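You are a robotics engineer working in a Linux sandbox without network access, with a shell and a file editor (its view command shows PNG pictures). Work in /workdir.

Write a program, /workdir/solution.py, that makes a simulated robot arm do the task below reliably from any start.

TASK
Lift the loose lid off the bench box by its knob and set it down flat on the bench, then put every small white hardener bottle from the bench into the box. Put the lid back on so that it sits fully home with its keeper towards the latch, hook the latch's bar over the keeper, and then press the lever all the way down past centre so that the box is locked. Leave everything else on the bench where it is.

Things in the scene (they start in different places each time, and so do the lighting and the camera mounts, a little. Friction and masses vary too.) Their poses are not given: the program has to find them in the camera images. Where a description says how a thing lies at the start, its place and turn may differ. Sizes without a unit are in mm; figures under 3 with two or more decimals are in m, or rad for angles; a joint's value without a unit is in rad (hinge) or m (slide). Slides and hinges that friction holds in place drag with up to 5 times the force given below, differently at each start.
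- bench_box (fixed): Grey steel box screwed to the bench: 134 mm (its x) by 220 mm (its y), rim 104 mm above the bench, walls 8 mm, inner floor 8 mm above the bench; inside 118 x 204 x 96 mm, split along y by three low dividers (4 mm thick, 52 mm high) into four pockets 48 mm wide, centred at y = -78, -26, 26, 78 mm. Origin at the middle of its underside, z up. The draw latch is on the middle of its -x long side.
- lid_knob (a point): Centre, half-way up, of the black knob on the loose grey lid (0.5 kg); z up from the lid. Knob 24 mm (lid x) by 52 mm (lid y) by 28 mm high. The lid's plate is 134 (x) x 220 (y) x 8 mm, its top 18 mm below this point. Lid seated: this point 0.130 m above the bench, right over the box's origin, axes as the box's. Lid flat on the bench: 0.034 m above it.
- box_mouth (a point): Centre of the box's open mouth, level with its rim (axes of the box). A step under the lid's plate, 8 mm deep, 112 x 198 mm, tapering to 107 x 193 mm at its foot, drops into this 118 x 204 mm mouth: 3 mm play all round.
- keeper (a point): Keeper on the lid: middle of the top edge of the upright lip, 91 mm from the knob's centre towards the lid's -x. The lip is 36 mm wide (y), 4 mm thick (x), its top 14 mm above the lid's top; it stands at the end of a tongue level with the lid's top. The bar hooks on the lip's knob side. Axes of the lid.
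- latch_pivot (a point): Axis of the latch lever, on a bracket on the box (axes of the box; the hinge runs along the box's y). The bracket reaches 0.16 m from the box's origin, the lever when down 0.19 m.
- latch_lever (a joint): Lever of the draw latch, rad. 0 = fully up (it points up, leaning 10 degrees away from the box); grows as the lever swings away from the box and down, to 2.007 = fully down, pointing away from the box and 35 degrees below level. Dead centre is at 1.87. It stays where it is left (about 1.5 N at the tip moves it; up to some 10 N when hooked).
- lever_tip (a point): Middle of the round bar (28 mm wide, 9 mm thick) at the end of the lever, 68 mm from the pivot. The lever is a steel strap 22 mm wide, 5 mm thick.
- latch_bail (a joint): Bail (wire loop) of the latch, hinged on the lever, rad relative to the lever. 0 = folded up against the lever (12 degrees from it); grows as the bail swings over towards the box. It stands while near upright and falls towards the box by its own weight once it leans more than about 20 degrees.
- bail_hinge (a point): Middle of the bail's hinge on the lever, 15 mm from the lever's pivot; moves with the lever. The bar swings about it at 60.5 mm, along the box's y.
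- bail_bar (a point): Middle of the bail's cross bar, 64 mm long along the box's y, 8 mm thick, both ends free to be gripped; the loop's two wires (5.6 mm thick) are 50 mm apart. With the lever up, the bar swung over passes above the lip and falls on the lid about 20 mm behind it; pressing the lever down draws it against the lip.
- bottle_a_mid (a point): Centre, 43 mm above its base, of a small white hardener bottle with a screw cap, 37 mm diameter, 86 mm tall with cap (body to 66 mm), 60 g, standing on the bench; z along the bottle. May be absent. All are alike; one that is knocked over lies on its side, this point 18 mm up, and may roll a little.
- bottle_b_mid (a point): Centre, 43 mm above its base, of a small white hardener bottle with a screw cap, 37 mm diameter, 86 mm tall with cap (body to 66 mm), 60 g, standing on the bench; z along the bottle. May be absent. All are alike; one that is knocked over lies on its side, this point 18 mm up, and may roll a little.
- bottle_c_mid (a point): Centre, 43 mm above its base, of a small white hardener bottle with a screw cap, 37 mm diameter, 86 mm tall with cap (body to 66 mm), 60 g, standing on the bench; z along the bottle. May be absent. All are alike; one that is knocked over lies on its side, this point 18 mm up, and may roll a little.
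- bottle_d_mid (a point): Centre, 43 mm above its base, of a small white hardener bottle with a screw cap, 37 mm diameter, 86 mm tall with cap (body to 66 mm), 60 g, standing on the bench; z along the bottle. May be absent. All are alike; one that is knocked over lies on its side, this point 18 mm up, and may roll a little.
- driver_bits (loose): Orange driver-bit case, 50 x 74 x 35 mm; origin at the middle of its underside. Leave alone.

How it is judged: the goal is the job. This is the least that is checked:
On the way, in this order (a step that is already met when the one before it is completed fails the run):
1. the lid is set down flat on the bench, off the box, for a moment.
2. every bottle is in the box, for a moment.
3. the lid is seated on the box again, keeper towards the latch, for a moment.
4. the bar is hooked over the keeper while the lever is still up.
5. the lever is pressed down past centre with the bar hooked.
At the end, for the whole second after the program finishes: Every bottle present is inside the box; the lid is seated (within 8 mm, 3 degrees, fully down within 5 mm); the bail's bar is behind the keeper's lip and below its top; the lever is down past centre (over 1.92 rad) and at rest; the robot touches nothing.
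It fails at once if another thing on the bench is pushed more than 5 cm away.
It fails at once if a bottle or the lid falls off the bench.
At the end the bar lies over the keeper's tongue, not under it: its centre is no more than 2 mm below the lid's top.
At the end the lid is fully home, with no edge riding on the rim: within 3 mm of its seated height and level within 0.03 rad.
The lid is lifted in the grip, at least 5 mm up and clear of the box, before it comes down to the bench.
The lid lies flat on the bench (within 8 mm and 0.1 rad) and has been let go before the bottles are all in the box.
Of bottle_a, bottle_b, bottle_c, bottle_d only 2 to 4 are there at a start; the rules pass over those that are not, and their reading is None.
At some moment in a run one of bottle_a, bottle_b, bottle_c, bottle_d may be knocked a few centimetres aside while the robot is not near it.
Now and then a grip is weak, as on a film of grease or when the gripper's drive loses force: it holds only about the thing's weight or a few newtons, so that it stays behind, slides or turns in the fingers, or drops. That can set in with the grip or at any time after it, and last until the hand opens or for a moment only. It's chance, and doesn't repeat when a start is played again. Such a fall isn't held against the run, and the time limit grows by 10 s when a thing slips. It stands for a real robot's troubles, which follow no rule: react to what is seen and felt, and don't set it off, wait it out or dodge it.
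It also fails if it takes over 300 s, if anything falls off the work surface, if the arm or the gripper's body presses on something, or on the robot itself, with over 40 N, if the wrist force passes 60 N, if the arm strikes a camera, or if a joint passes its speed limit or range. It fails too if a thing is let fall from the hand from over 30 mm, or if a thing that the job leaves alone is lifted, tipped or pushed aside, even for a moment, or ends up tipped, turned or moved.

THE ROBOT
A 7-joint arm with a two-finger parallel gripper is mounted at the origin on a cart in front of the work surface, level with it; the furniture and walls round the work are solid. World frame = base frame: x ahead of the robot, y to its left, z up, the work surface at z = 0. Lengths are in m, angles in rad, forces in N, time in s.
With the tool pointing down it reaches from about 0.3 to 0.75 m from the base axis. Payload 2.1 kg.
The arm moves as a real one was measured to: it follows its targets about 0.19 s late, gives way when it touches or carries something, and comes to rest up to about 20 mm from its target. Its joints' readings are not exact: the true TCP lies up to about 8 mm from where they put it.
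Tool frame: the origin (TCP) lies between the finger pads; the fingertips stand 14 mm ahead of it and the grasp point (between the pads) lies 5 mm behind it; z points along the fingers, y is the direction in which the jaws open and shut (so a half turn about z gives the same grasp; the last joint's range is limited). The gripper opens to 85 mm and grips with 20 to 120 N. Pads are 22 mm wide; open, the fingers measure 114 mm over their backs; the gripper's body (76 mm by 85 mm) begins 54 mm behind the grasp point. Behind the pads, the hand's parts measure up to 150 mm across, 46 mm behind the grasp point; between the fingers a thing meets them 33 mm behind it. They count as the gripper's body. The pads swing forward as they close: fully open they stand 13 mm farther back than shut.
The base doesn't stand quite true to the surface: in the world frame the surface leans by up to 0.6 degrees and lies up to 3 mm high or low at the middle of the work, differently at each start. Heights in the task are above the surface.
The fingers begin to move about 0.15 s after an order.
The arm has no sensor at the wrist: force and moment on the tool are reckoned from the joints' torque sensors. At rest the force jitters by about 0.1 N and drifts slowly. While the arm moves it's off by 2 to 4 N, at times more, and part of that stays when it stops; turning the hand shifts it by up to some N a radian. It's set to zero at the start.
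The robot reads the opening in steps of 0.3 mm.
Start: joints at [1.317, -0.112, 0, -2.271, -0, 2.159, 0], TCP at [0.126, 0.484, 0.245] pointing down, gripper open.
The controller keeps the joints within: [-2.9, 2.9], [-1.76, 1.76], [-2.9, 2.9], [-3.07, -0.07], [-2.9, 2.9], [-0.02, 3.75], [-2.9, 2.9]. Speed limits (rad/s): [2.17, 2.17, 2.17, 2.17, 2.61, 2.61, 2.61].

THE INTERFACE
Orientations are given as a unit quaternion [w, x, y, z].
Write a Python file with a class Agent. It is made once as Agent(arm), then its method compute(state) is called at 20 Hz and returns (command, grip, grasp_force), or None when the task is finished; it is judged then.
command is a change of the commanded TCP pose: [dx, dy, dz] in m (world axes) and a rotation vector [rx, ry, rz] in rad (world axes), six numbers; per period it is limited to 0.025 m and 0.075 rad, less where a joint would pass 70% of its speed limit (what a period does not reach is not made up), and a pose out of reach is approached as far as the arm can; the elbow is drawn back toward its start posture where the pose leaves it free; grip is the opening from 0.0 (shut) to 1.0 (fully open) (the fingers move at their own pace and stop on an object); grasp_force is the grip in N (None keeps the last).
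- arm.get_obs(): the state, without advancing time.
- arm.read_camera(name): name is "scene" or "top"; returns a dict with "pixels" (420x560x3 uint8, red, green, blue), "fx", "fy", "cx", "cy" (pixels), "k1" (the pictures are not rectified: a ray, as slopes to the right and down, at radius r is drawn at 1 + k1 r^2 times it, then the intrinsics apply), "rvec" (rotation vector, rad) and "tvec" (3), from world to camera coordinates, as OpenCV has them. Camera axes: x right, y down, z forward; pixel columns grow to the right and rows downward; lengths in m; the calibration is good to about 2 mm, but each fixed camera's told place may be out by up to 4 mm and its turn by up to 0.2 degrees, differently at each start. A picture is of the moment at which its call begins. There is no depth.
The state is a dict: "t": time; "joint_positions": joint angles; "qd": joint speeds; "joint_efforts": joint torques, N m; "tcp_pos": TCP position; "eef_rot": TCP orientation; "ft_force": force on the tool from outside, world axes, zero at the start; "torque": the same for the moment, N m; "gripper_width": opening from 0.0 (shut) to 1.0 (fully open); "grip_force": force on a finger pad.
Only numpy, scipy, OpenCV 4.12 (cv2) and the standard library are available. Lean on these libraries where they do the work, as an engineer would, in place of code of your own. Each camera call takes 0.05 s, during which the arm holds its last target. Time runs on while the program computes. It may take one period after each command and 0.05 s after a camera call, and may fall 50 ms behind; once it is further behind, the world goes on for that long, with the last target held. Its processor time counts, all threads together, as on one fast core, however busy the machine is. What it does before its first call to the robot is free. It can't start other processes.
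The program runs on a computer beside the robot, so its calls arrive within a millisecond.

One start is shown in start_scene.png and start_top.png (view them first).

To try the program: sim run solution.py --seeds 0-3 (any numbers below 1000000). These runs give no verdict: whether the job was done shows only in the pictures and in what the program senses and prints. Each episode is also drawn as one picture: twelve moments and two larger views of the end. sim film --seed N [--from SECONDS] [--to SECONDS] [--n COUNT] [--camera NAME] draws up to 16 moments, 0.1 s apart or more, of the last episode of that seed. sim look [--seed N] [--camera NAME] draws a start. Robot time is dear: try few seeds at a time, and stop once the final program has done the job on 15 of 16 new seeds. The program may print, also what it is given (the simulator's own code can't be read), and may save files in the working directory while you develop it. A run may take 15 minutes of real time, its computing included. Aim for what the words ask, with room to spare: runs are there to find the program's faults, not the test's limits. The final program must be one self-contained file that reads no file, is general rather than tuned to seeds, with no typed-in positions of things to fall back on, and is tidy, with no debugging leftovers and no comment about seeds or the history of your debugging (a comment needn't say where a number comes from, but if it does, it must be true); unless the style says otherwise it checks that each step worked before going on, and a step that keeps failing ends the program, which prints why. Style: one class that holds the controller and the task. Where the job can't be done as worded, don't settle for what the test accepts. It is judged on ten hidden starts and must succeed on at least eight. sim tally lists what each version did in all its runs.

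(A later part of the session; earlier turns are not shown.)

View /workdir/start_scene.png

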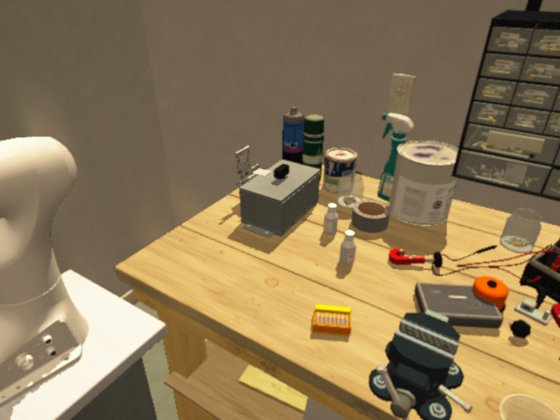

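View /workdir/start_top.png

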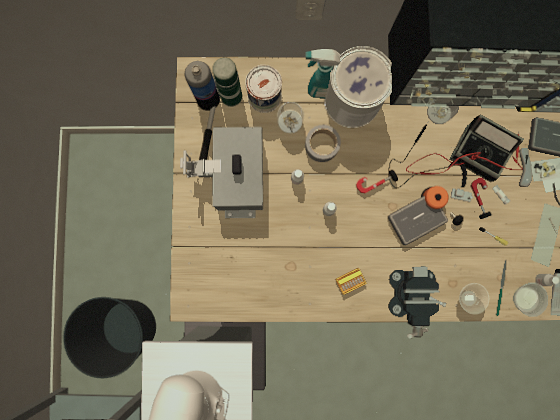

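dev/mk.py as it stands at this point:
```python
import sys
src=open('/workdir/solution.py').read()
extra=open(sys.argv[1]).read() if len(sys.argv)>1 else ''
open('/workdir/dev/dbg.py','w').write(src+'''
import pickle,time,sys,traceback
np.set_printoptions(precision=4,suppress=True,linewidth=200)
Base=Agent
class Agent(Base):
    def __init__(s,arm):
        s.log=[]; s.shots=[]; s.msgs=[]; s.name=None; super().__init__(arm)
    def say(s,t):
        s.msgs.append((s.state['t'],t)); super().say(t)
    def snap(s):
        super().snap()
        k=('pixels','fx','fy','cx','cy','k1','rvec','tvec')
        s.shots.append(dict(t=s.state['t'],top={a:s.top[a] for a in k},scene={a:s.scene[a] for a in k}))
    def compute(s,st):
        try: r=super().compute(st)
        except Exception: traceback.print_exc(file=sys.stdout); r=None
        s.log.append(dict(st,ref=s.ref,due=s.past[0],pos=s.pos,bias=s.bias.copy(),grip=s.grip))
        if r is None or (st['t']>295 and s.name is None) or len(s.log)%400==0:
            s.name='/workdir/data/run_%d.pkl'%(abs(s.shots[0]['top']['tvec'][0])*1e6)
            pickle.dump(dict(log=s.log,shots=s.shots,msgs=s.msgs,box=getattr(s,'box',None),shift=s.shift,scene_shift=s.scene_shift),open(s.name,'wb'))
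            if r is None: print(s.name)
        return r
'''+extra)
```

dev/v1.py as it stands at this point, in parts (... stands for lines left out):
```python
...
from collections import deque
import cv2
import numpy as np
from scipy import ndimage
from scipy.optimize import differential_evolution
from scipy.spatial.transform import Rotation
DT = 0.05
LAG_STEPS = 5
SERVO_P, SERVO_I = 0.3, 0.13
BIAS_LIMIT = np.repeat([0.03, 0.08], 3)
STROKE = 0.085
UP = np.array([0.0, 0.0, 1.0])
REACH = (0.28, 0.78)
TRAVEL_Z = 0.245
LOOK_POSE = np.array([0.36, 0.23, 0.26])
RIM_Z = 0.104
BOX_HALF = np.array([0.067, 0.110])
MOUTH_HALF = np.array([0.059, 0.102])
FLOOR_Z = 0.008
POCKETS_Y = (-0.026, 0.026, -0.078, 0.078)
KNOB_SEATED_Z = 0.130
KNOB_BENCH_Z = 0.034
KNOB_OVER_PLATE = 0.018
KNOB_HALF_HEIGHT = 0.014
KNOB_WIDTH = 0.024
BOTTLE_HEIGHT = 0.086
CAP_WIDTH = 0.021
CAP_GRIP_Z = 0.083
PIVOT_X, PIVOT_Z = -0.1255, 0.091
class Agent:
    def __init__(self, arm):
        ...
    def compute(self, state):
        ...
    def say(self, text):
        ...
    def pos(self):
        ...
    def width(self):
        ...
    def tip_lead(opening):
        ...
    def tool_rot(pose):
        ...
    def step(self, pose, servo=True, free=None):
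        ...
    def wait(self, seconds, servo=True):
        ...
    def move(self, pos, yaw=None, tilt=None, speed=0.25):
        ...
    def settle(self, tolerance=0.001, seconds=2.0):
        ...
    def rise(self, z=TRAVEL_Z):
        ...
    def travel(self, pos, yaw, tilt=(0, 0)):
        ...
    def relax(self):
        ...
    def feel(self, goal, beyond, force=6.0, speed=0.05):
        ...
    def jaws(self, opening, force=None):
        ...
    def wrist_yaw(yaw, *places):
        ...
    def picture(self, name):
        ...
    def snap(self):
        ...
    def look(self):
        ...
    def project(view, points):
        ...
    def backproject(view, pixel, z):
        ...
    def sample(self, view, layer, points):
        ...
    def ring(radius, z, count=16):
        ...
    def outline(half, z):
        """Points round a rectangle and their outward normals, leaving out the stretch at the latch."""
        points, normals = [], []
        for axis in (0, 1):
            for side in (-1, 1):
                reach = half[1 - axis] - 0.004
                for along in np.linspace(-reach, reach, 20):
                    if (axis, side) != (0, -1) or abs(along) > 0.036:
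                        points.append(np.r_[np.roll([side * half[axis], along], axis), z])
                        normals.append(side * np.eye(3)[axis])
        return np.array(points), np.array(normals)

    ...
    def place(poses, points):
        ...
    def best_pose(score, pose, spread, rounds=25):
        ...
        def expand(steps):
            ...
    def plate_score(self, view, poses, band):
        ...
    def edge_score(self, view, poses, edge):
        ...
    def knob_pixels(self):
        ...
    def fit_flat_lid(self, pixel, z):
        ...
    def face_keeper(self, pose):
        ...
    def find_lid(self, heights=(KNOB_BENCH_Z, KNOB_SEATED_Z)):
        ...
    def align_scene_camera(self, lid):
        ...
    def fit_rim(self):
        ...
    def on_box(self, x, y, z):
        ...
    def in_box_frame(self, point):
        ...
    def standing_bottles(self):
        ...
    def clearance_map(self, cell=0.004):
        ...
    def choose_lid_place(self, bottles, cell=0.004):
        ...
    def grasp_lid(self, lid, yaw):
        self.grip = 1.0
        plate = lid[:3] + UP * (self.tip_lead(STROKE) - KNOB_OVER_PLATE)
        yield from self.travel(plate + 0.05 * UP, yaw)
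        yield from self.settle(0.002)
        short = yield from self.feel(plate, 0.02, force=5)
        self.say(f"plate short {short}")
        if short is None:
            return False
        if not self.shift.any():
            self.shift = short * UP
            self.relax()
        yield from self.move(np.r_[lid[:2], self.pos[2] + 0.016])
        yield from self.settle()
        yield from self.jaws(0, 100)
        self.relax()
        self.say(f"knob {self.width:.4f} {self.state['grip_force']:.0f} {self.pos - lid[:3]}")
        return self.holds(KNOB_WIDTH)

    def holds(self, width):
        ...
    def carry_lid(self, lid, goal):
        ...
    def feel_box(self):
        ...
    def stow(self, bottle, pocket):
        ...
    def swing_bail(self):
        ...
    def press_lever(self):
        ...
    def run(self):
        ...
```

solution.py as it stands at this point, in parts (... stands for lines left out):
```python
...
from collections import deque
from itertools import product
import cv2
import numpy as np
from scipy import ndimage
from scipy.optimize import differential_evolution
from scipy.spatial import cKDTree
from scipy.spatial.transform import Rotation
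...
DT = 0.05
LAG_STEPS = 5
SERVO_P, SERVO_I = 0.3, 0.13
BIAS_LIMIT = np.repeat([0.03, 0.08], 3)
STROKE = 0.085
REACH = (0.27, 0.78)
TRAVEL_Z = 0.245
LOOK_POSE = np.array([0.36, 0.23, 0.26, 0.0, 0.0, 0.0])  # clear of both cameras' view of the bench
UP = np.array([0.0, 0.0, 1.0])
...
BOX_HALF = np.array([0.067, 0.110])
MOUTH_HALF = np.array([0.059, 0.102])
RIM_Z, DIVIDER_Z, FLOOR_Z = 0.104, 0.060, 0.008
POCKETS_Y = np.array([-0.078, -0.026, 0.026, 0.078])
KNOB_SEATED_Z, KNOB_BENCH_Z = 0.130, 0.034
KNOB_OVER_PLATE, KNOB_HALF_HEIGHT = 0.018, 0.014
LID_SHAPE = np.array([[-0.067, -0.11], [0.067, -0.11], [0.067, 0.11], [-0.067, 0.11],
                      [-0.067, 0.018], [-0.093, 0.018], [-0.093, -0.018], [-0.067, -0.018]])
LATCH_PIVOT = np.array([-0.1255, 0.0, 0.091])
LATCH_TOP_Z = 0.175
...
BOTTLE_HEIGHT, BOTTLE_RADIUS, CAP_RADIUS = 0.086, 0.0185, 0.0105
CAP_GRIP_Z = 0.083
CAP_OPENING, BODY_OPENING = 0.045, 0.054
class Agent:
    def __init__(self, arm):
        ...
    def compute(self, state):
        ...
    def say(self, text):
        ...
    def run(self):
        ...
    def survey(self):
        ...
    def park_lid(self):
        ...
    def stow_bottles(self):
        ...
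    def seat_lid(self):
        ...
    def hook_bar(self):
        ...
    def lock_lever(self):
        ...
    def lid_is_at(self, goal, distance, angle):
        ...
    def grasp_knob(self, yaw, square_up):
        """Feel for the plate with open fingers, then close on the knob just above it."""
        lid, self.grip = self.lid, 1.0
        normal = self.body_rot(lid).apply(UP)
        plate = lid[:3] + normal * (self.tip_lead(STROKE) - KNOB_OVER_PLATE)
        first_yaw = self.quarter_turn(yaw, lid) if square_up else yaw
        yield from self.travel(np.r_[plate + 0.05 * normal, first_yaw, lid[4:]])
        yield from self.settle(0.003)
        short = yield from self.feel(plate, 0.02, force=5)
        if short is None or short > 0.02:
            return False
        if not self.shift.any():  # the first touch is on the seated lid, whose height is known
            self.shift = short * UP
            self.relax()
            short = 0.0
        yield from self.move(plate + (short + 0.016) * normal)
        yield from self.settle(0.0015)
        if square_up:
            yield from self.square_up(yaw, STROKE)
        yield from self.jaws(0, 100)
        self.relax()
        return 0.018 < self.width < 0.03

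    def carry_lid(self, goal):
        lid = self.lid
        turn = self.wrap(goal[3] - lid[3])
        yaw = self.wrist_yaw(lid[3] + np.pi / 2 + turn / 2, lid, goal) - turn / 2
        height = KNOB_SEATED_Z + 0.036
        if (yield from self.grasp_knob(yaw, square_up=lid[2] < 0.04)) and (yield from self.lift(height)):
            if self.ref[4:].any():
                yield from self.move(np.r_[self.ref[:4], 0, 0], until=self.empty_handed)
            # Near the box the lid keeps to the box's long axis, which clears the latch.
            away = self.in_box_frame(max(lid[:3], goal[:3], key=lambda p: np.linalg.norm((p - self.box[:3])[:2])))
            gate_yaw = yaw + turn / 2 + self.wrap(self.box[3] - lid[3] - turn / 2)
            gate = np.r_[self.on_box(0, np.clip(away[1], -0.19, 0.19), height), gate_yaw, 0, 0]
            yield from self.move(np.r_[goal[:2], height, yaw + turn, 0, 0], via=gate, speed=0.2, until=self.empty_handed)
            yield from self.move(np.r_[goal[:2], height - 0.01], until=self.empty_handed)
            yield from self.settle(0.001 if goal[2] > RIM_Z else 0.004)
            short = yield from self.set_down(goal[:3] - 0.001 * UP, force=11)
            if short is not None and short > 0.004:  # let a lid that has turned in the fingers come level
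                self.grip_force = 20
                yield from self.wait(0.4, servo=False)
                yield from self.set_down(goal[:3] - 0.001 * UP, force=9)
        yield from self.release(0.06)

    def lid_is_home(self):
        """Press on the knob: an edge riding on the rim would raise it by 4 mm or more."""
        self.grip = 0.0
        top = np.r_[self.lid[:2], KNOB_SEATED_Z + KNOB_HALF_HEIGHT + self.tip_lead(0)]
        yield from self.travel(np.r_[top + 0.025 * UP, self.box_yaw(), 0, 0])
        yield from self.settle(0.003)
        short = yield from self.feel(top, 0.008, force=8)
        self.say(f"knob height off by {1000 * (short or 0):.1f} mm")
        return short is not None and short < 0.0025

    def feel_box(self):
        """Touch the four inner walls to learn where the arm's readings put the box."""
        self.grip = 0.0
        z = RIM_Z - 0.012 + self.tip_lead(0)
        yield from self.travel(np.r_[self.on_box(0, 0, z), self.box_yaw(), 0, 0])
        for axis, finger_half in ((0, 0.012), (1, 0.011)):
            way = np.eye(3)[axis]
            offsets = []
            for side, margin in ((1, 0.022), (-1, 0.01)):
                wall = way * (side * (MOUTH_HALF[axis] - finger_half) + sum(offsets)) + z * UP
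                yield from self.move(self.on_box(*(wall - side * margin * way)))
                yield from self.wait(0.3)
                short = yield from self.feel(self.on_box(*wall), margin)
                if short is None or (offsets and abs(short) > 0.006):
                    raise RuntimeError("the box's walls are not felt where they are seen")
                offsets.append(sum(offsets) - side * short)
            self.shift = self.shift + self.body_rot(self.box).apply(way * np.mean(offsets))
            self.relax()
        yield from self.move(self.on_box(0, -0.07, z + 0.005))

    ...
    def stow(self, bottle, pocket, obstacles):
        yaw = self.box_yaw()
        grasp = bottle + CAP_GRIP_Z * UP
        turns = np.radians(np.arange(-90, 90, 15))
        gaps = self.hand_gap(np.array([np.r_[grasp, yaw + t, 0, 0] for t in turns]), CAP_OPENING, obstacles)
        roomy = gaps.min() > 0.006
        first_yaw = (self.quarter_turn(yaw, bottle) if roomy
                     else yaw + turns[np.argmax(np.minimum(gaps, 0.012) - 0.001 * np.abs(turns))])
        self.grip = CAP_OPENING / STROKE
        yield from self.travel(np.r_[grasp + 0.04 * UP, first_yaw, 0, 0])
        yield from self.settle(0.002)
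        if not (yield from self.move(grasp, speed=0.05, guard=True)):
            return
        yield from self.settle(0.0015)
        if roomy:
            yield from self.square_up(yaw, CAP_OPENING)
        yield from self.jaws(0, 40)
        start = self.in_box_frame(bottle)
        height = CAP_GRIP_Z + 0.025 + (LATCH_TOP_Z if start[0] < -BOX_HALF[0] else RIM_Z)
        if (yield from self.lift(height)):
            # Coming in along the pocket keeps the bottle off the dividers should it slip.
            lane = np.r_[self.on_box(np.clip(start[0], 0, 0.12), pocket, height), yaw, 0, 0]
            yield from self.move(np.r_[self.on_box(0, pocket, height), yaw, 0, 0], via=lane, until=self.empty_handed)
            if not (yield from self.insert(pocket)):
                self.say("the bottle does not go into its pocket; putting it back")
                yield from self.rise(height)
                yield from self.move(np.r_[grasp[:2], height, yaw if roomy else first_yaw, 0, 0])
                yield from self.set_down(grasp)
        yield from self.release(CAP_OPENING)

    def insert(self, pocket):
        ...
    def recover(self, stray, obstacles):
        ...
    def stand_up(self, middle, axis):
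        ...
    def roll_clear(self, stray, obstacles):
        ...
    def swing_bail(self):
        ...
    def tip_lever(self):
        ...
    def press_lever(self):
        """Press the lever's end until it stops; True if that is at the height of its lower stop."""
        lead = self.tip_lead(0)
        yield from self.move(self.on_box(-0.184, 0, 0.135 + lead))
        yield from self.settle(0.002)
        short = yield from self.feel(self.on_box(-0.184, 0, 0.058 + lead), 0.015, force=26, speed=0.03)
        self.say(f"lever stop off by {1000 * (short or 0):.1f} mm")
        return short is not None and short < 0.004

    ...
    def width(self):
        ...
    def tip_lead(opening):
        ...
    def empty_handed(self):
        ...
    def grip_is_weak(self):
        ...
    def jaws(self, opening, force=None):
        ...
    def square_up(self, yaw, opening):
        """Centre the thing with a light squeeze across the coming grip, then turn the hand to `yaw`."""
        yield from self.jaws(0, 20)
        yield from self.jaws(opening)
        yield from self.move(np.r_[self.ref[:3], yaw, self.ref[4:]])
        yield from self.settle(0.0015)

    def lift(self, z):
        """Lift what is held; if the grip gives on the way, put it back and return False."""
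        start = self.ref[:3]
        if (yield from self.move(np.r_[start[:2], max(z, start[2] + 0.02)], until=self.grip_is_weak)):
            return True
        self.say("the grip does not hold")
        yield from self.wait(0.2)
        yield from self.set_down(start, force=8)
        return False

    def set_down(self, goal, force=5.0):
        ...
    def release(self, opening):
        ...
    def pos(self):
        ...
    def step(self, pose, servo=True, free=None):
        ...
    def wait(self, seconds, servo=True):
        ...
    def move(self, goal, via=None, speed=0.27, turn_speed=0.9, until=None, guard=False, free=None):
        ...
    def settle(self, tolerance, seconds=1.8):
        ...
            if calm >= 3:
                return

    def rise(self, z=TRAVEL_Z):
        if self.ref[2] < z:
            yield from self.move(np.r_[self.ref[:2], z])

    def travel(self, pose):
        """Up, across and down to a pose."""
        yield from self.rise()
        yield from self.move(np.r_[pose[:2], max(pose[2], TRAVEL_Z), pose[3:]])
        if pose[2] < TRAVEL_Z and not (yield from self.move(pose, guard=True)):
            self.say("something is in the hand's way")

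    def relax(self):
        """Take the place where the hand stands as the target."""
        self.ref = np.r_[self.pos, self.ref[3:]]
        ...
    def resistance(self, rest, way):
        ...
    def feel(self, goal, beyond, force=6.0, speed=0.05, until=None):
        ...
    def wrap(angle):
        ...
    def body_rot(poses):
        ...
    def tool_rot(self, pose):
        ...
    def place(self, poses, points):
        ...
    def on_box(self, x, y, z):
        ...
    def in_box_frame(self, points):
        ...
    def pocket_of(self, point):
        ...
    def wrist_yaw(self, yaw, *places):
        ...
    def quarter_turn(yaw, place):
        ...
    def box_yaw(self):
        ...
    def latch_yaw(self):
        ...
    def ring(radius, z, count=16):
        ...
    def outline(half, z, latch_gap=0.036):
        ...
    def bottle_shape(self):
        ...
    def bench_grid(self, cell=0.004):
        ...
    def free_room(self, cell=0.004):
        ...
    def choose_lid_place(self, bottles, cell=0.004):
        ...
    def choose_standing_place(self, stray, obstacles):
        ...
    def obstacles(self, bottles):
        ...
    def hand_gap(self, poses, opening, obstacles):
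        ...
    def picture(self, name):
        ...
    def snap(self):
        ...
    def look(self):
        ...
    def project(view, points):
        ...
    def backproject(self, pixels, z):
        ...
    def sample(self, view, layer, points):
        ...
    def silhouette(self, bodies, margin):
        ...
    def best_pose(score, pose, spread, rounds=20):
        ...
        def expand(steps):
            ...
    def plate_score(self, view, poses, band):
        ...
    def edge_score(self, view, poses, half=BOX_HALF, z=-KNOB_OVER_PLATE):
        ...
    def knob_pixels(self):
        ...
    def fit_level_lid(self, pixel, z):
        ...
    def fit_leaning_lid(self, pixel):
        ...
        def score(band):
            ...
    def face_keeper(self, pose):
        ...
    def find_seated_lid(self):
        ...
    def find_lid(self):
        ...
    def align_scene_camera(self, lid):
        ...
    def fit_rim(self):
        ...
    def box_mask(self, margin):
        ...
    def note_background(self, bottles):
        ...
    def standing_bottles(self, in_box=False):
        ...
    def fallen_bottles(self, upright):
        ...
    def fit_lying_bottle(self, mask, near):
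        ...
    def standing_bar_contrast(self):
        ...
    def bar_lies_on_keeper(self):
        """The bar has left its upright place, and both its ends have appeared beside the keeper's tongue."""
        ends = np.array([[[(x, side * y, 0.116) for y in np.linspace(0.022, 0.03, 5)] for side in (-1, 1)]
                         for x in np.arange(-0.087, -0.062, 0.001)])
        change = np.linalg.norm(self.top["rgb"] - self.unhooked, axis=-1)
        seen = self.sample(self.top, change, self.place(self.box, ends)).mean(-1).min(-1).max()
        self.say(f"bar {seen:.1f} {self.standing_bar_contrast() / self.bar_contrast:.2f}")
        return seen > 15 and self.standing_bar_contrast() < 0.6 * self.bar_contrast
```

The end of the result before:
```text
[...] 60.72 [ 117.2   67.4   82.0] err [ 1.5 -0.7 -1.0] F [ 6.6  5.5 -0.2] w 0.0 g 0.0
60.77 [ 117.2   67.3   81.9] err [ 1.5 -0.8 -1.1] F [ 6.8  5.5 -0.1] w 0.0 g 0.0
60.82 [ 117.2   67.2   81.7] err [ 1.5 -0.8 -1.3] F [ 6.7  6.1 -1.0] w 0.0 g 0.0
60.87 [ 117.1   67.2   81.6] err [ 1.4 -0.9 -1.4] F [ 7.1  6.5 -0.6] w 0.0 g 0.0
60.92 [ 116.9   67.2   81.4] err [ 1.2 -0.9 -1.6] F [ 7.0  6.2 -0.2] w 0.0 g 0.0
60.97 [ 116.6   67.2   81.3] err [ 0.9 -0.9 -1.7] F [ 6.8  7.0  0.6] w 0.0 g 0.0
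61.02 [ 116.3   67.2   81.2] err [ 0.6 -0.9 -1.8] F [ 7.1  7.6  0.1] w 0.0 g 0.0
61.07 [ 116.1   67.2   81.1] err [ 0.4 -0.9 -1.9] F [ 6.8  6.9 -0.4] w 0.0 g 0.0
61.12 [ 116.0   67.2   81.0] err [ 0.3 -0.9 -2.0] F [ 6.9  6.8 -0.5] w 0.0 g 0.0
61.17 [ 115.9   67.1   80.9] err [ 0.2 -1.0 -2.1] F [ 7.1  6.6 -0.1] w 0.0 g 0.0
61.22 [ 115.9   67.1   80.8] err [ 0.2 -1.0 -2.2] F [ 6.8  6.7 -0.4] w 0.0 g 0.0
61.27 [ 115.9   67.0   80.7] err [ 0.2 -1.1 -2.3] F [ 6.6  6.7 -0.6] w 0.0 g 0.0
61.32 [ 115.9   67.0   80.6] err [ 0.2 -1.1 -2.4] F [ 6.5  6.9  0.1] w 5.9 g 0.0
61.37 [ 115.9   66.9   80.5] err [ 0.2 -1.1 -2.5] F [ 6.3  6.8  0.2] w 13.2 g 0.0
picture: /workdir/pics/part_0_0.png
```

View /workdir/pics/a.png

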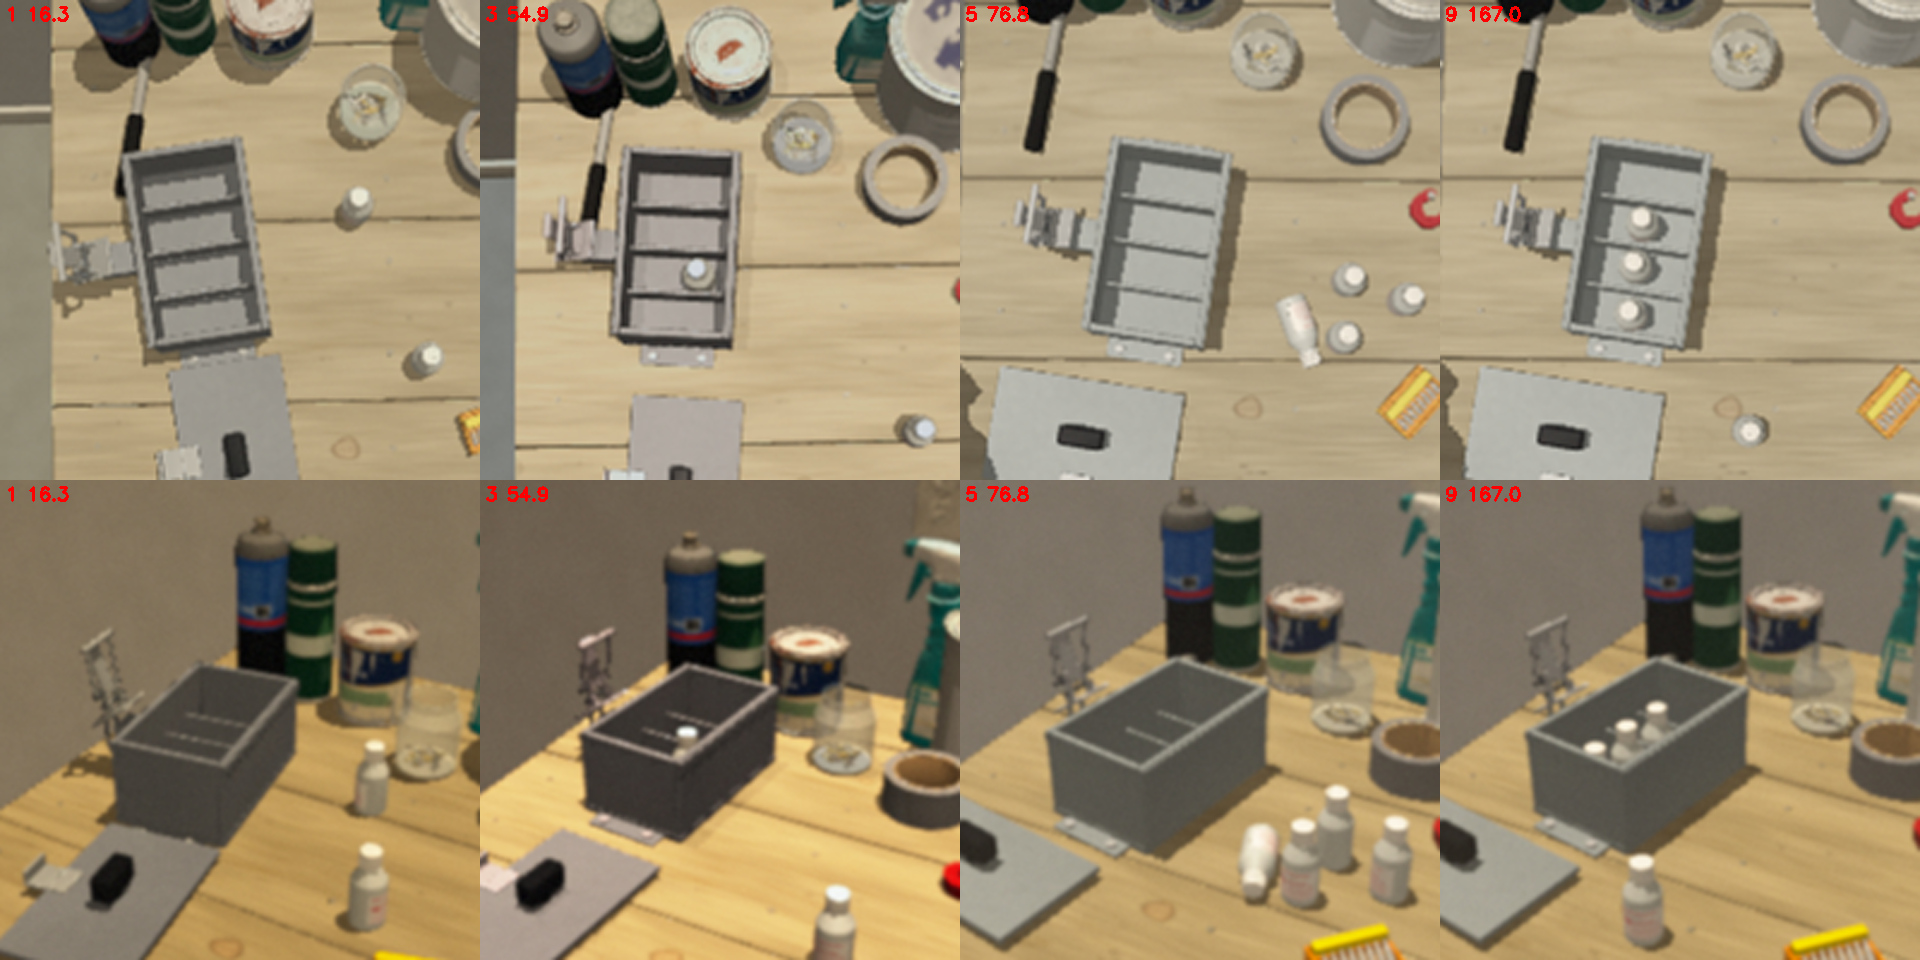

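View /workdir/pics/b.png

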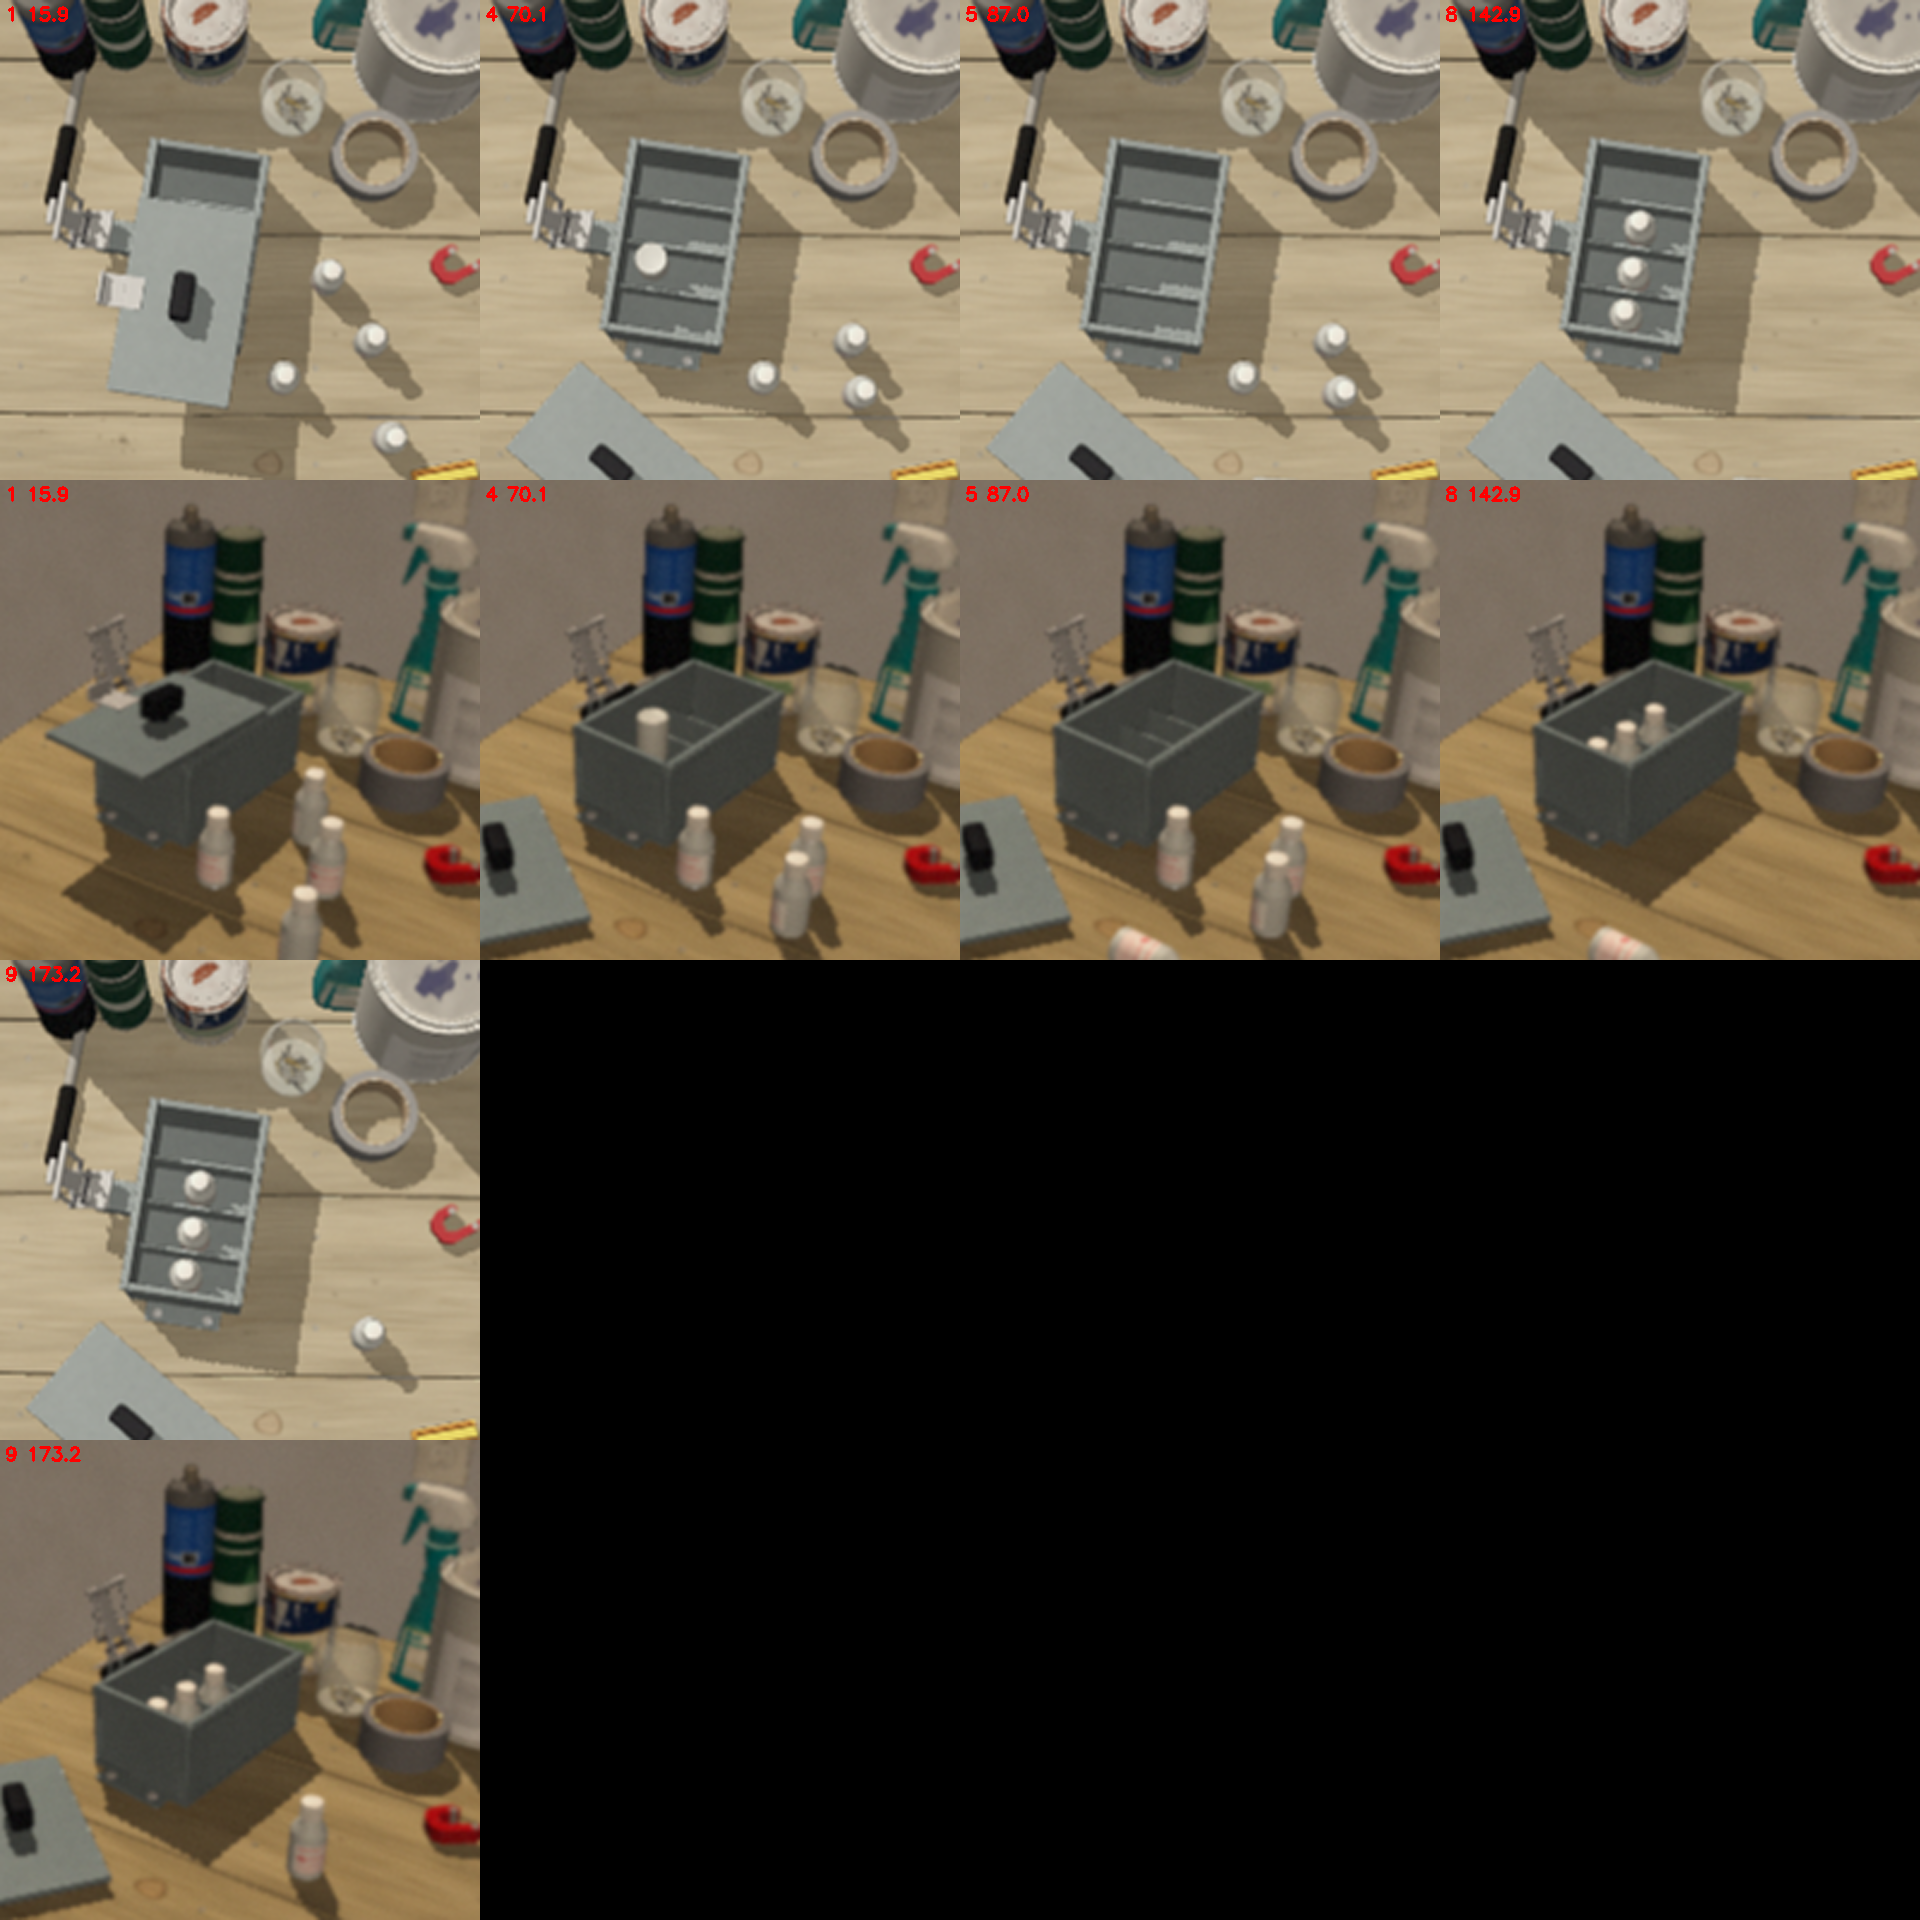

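```bash
cd /workdir; python3 - <<'E'
s=open('solution.py').read()
a=s.index('    def lid_is_home'); b=s.index('    def feel_box')
s=s[:a]+'''    def lid_is_home(self):
        """Press on the plate near two opposite corners: an edge riding on the rim raises one by 6 mm or more."""
        self.grip = 0.0
        z = KNOB_SEATED_Z - KNOB_OVER_PLATE + self.tip_lead(0)
        for side in (-1, 1):
            spot = self.on_box(0.04 * side, 0.07 * side, z)
            yield from self.travel(np.r_[spot + 0.02 * UP, self.box_yaw(), 0, 0], cruise=z + 0.055)
            yield from self.wait(0.3)
            short = yield from self.feel(spot, 0.008)
            if short is None or short > 0.003:
                return False
            self.say(f"the lid's corner is {1000 * short:.1f} mm from its seated height")
        return True

'''+s[b:]
s=s.replace('''    def travel(self, pose):
        """Up, across and down to a pose."""
        yield from self.rise()
        yield from self.move(np.r_[pose[:2], max(pose[2], TRAVEL_Z), pose[3:]])
        if pose[2] < TRAVEL_Z and not''','''    def travel(self, pose, cruise=TRAVEL_Z):
        """Up to the cruising height, across, and down to a pose."""
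        yield from self.rise(cruise)
        yield from self.move(np.r_[pose[:2], max(pose[2], cruise), pose[3:]])
        if pose[2] < cruise and not''')
s=s.replace('''        for side in (-1, 1):
            spot = self.on_box(0.04''','''        for side, cruise in ((-1, TRAVEL_Z), (1, z + 0.055)):
            spot = self.on_box(0.04''').replace('0, 0], cruise=z + 0.055)','0, 0], cruise)')
s=s.replace('''        if (yield from self.grasp_knob(yaw, square_up=lid[2] < 0.04)) and (yield from self.lift(height)):''','''        square_up = lid[2] < KNOB_BENCH_Z + 0.015 and goal[2] > RIM_Z
        if (yield from self.grasp_knob(yaw, square_up)) and (yield from self.lift(height)):''')
s=s.replace('''        if square_up:
            yield from self.square_up(yaw, STROKE)
''','''        if square_up and not (yield from self.square_up(yaw, STROKE)):
            return False
''')
s=s.replace('''        if roomy:
            yield from self.square_up(yaw, CAP_OPENING)
''','''        if roomy and not (yield from self.square_up(yaw, CAP_OPENING)):
            return
''')
s=s.replace('''then turn the hand to `yaw`."""
        yield from self.jaws(0, 20)
        yield from self.jaws(opening)
        yield from self.move(np.r_[self.ref[:3], yaw, self.ref[4:]])
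        yield from self.settle(0.0015)
''','''then turn the hand to `yaw`."""
        yield from self.jaws(0, 20)
        missed = self.empty_handed()
        yield from self.jaws(opening)
        if missed:
            self.say("there is nothing between the fingers")
            return False
        yield from self.move(np.r_[self.ref[:3], yaw, self.ref[4:]])
        yield from self.settle(0.0015)
        return True
''')
s=s.replace('''        self.say("the grip does not hold")
        yield from self.wait(0.2)
''','''        self.say("the grip does not hold")
        self.relax()
        yield from self.wait(0.4, servo=False)
        self.relax()
''')
s=s.replace('''        self.say(f"bar {seen:.1f} {self.standing_bar_contrast() / self.bar_contrast:.2f}")\n''','')
s=s.replace('''        self.say(f"lever stop off by {1000 * (short or 0):.1f} mm")
        return short is not None and short < 0.004''','''        if short is None:
            return False
        self.say(f"the lever stops {1000 * short:.1f} mm from its lowest height")
        return short < 0.004''')
open('solution.py','w').write(s)
E
cat > dev/scen.py <<'E'
Dbg2=Agent
class Agent(Dbg2):
    plan={231893:['lean','bench','across','pocket'],227075:['bench','wall','lean'],225499:['offpocket','bench','diag','offseat']}
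    todo=None; until=0; what=None
    def nxt(s,k):
        if s.todo and s.todo[0]==k: s.say('FORCED '+k); s.todo.pop(0); return True
    def carry_lid(s,g):
        if s.nxt('lean'):
            lid=s.lid; turn=s.wrap(s.box[3]-lid[3]); yaw=s.wrist_yaw(lid[3]+np.pi/2+turn/2,lid,s.box)-turn/2
            yield from s.grasp_knob(yaw,False); yield from s.lift(.16)
            yield from s.move(np.r_[s.on_box(0,-.125 if g[2]<.1 else -.15,.16),yaw+turn,0,0]); yield from s.wait(.5); yield from s.release(.06); return
        if g[2]>.1 and s.nxt('offseat'): g=np.r_[s.on_box(.002,.009,.13),g[3:]]
        yield from super().carry_lid(g)
    def find_lid(s):
        p=super().find_lid(); s.say('lid %s %s'%(s.in_box_frame(p[:3]),p[3:]-s.box[3:])); return p
    def insert(s,p):
        if s.nxt('offpocket'): p+=.0085
        return (yield from super().insert(p))
    def stow(s,b,p,o):
        s.what='bottle'; yield from super().stow(b,p,o); s.what=None
    def stand_up(s,m,ax):
        for k,y,z,t in (('across',.03,.10,np.pi/2),('diag',0.03,.11,.9),('pocket',.078,.135,0)):
            if s.nxt(k):
                yield from s.lift(.17); yield from s.move(np.r_[s.on_box(0,y,.17),s.wrist_yaw(s.box[3]+t,s.box),0,0])
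                yield from s.move(s.on_box(0,y,z),guard=True); yield from s.wait(.4); yield from s.release(.05); return
        if s.nxt('wall'):
            yw=s.box_yaw()
            yield from s.lift(.1); yield from s.move(np.r_[s.on_box(.15,-.03,.1),yw,0,0]); yield from s.set_down(s.on_box(.15,-.03,.0185)); yield from s.release(.05)
            yield from s.rise(.1); s.grip=0; yield from s.move(np.r_[s.on_box(.2,-.03,.1),s.latch_yaw(),0,0]); yield from s.move(s.on_box(.2,-.03,.024))
            yield from s.move(s.on_box(.118,-.03,.024),speed=.03); yield from s.wait(1); yield from s.move(s.on_box(.14,-.03,.05)); return
        yield from super().stand_up(m,ax)
    def compute(s,st):
        r=super().compute(st)
        if r is None: return r
        if s.todo is None: s.todo=list(s.plan.get(int(abs(s.shots[0]['top']['tvec'][0])*1e6),[]))
        if s.what=='bottle' and s.grip==0 and s.width>.015 and s.pos[2]>.2 and s.in_box_frame(s.pos)[0]<.2 and s.nxt('bench'): s.until=st['t']+.3
        if st['t']<s.until: return r[0],.4,r[2]
        return r
E
python3 dev/mk.py dev/scen.py; time sim run dev/dbg.py --seeds 1,3,5
```

```text
seed 1: ran (151.53 s, 1.88 s of it while the program computed)
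  peaks (forces smoothed over 0.04 s; joint_speed as a share of its limit): {'wrist_N': 26.38, 'joint_speed': 0.7}
  printed:
      0.0 s  box at [ 0.604 -0.1  ], 2 bottles
     21.6 s  lid [-0.0106 -0.2502  0.034 ] [1.2901 0.     0.    ]
     21.6 s  the lid is on the bench
     40.0 s  bottles: 0 in the box, 2 standing, 0 fallen
     59.1 s  bottles: 1 in the box, 1 standing, 0 fallen
     78.1 s  bottles: 2 in the box, 0 standing, 0 fallen
     78.1 s  lid [-0.0095 -0.2517  0.034 ] [1.2963 0.     0.    ]
     78.1 s  FORCED lean
     92.5 s  lid [ 0.0085 -0.2382  0.034 ] [0.0241 0.     0.    ]
     92.5 s  the lid is not seated
    114.2 s  lid [0.0013 0.0011 0.13  ] [0.0057 0.     0.    ]
    119.2 s  the lid's corner is -0.0 mm from its seated height
    123.6 s  the lid's corner is -1.0 mm from its seated height
    123.6 s  the lid is seated
    134.1 s  the bar is over the keeper
    147.1 s  the lever stops 0.3 mm from its lowest height
    150.1 s  done: the box is locked
    /workdir/data/run_231893.pkl
seed 3: ran (137.13 s, 1.33 s of it while the program computed)
  peaks (forces smoothed over 0.04 s; joint_speed as a share of its limit): {'wrist_N': 27.24, 'joint_speed': 0.68}
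  printed:
      0.0 s  box at [ 0.589 -0.19 ], 2 bottles
     21.0 s  lid [ 0.0028 -0.2358  0.034 ] [1.5642 0.     0.    ]
     21.0 s  the lid is on the bench
     39.0 s  bottles: 0 in the box, 2 standing, 0 fallen
     50.2 s  FORCED offpocket
     50.2 s  FORCED bench
     51.5 s  the hand is empty
     54.9 s  bottles: 1 in the box, 1 standing, 0 fallen
     74.8 s  bottles: 2 in the box, 0 standing, 0 fallen
     74.8 s  lid [ 0.0043 -0.2356  0.034 ] [1.5428 0.     0.    ]
     98.3 s  lid [ 0.0001 -0.0005  0.13  ] [0.006 0.    0.   ]
    103.7 s  the lid's corner is -1.1 mm from its seated height
    108.0 s  the lid's corner is 0.3 mm from its seated height
    108.0 s  the lid is seated
    118.6 s  the bar is over the keeper
    132.6 s  the lever stops -0.4 mm from its lowest height
    135.7 s  done: the box is locked
    /workdir/data/run_225499.pkl
seed 5: ran (178.25 s, 3.35 s of it while the program computed)
  peaks (forces smoothed over 0.04 s; joint_speed as a share of its limit): {'wrist_N': 8.91, 'joint_speed': 0.62}
  printed:
      0.0 s  box at [ 0.655 -0.126], 2 bottles
     19.4 s  lid [ 0.0196 -0.2826  0.034 ] [-0.0096  0.      0.    ]
     19.4 s  the lid is on the bench
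     37.5 s  bottles: 0 in the box, 2 standing, 0 fallen
     48.8 s  FORCED bench
     51.2 s  the hand is empty
     54.5 s  bottles: 0 in the box, 1 standing, 1 fallen
     74.5 s  bottles: 1 in the box, 0 standing, 1 fallen
     74.5 s  no room to grip the fallen bottle; rolling it clear
     85.9 s  bottles: 1 in the box, 0 standing, 1 fallen
     85.9 s  no room to grip the fallen bottle; rolling it clear
     97.2 s  bottles: 1 in the box, 0 standing, 1 fallen
    111.5 s  FORCED wall
    127.8 s  bottles: 1 in the box, 0 standing, 1 fallen
    127.8 s  no room to grip the fallen bottle; rolling it clear
    138.3 s  bottles: 1 in the box, 0 standing, 1 fallen
    138.3 s  no room to grip the fallen bottle; rolling it clear
    148.9 s  bottles: 1 in the box, 0 standing, 1 fallen
    148.9 s  no room to grip the fallen bottle; rolling it clear
    159.3 s  bottles: 1 in the box, 0 standing, 1 fallen
    159.3 s  no room to grip the fallen bottle; rolling it clear
    169.9 s  bottles: 1 in the box, 0 standing, 1 fallen
    169.9 s  no room to grip the fallen bottle; rolling it clear
    176.9 s  stopping: not every bottle could be found and put in the box
    /workdir/data/run_227075.pkl
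seed 1 drawn, picture: /workdir/pics/film_25_1.png
seed 3 drawn, picture: /workdir/pics/film_25_3.png
seed 5 drawn, picture: /workdir/pics/film_25_5.png
3 run

real	3m49.206s
user	0m0.042s
sys	0m0.005s
```

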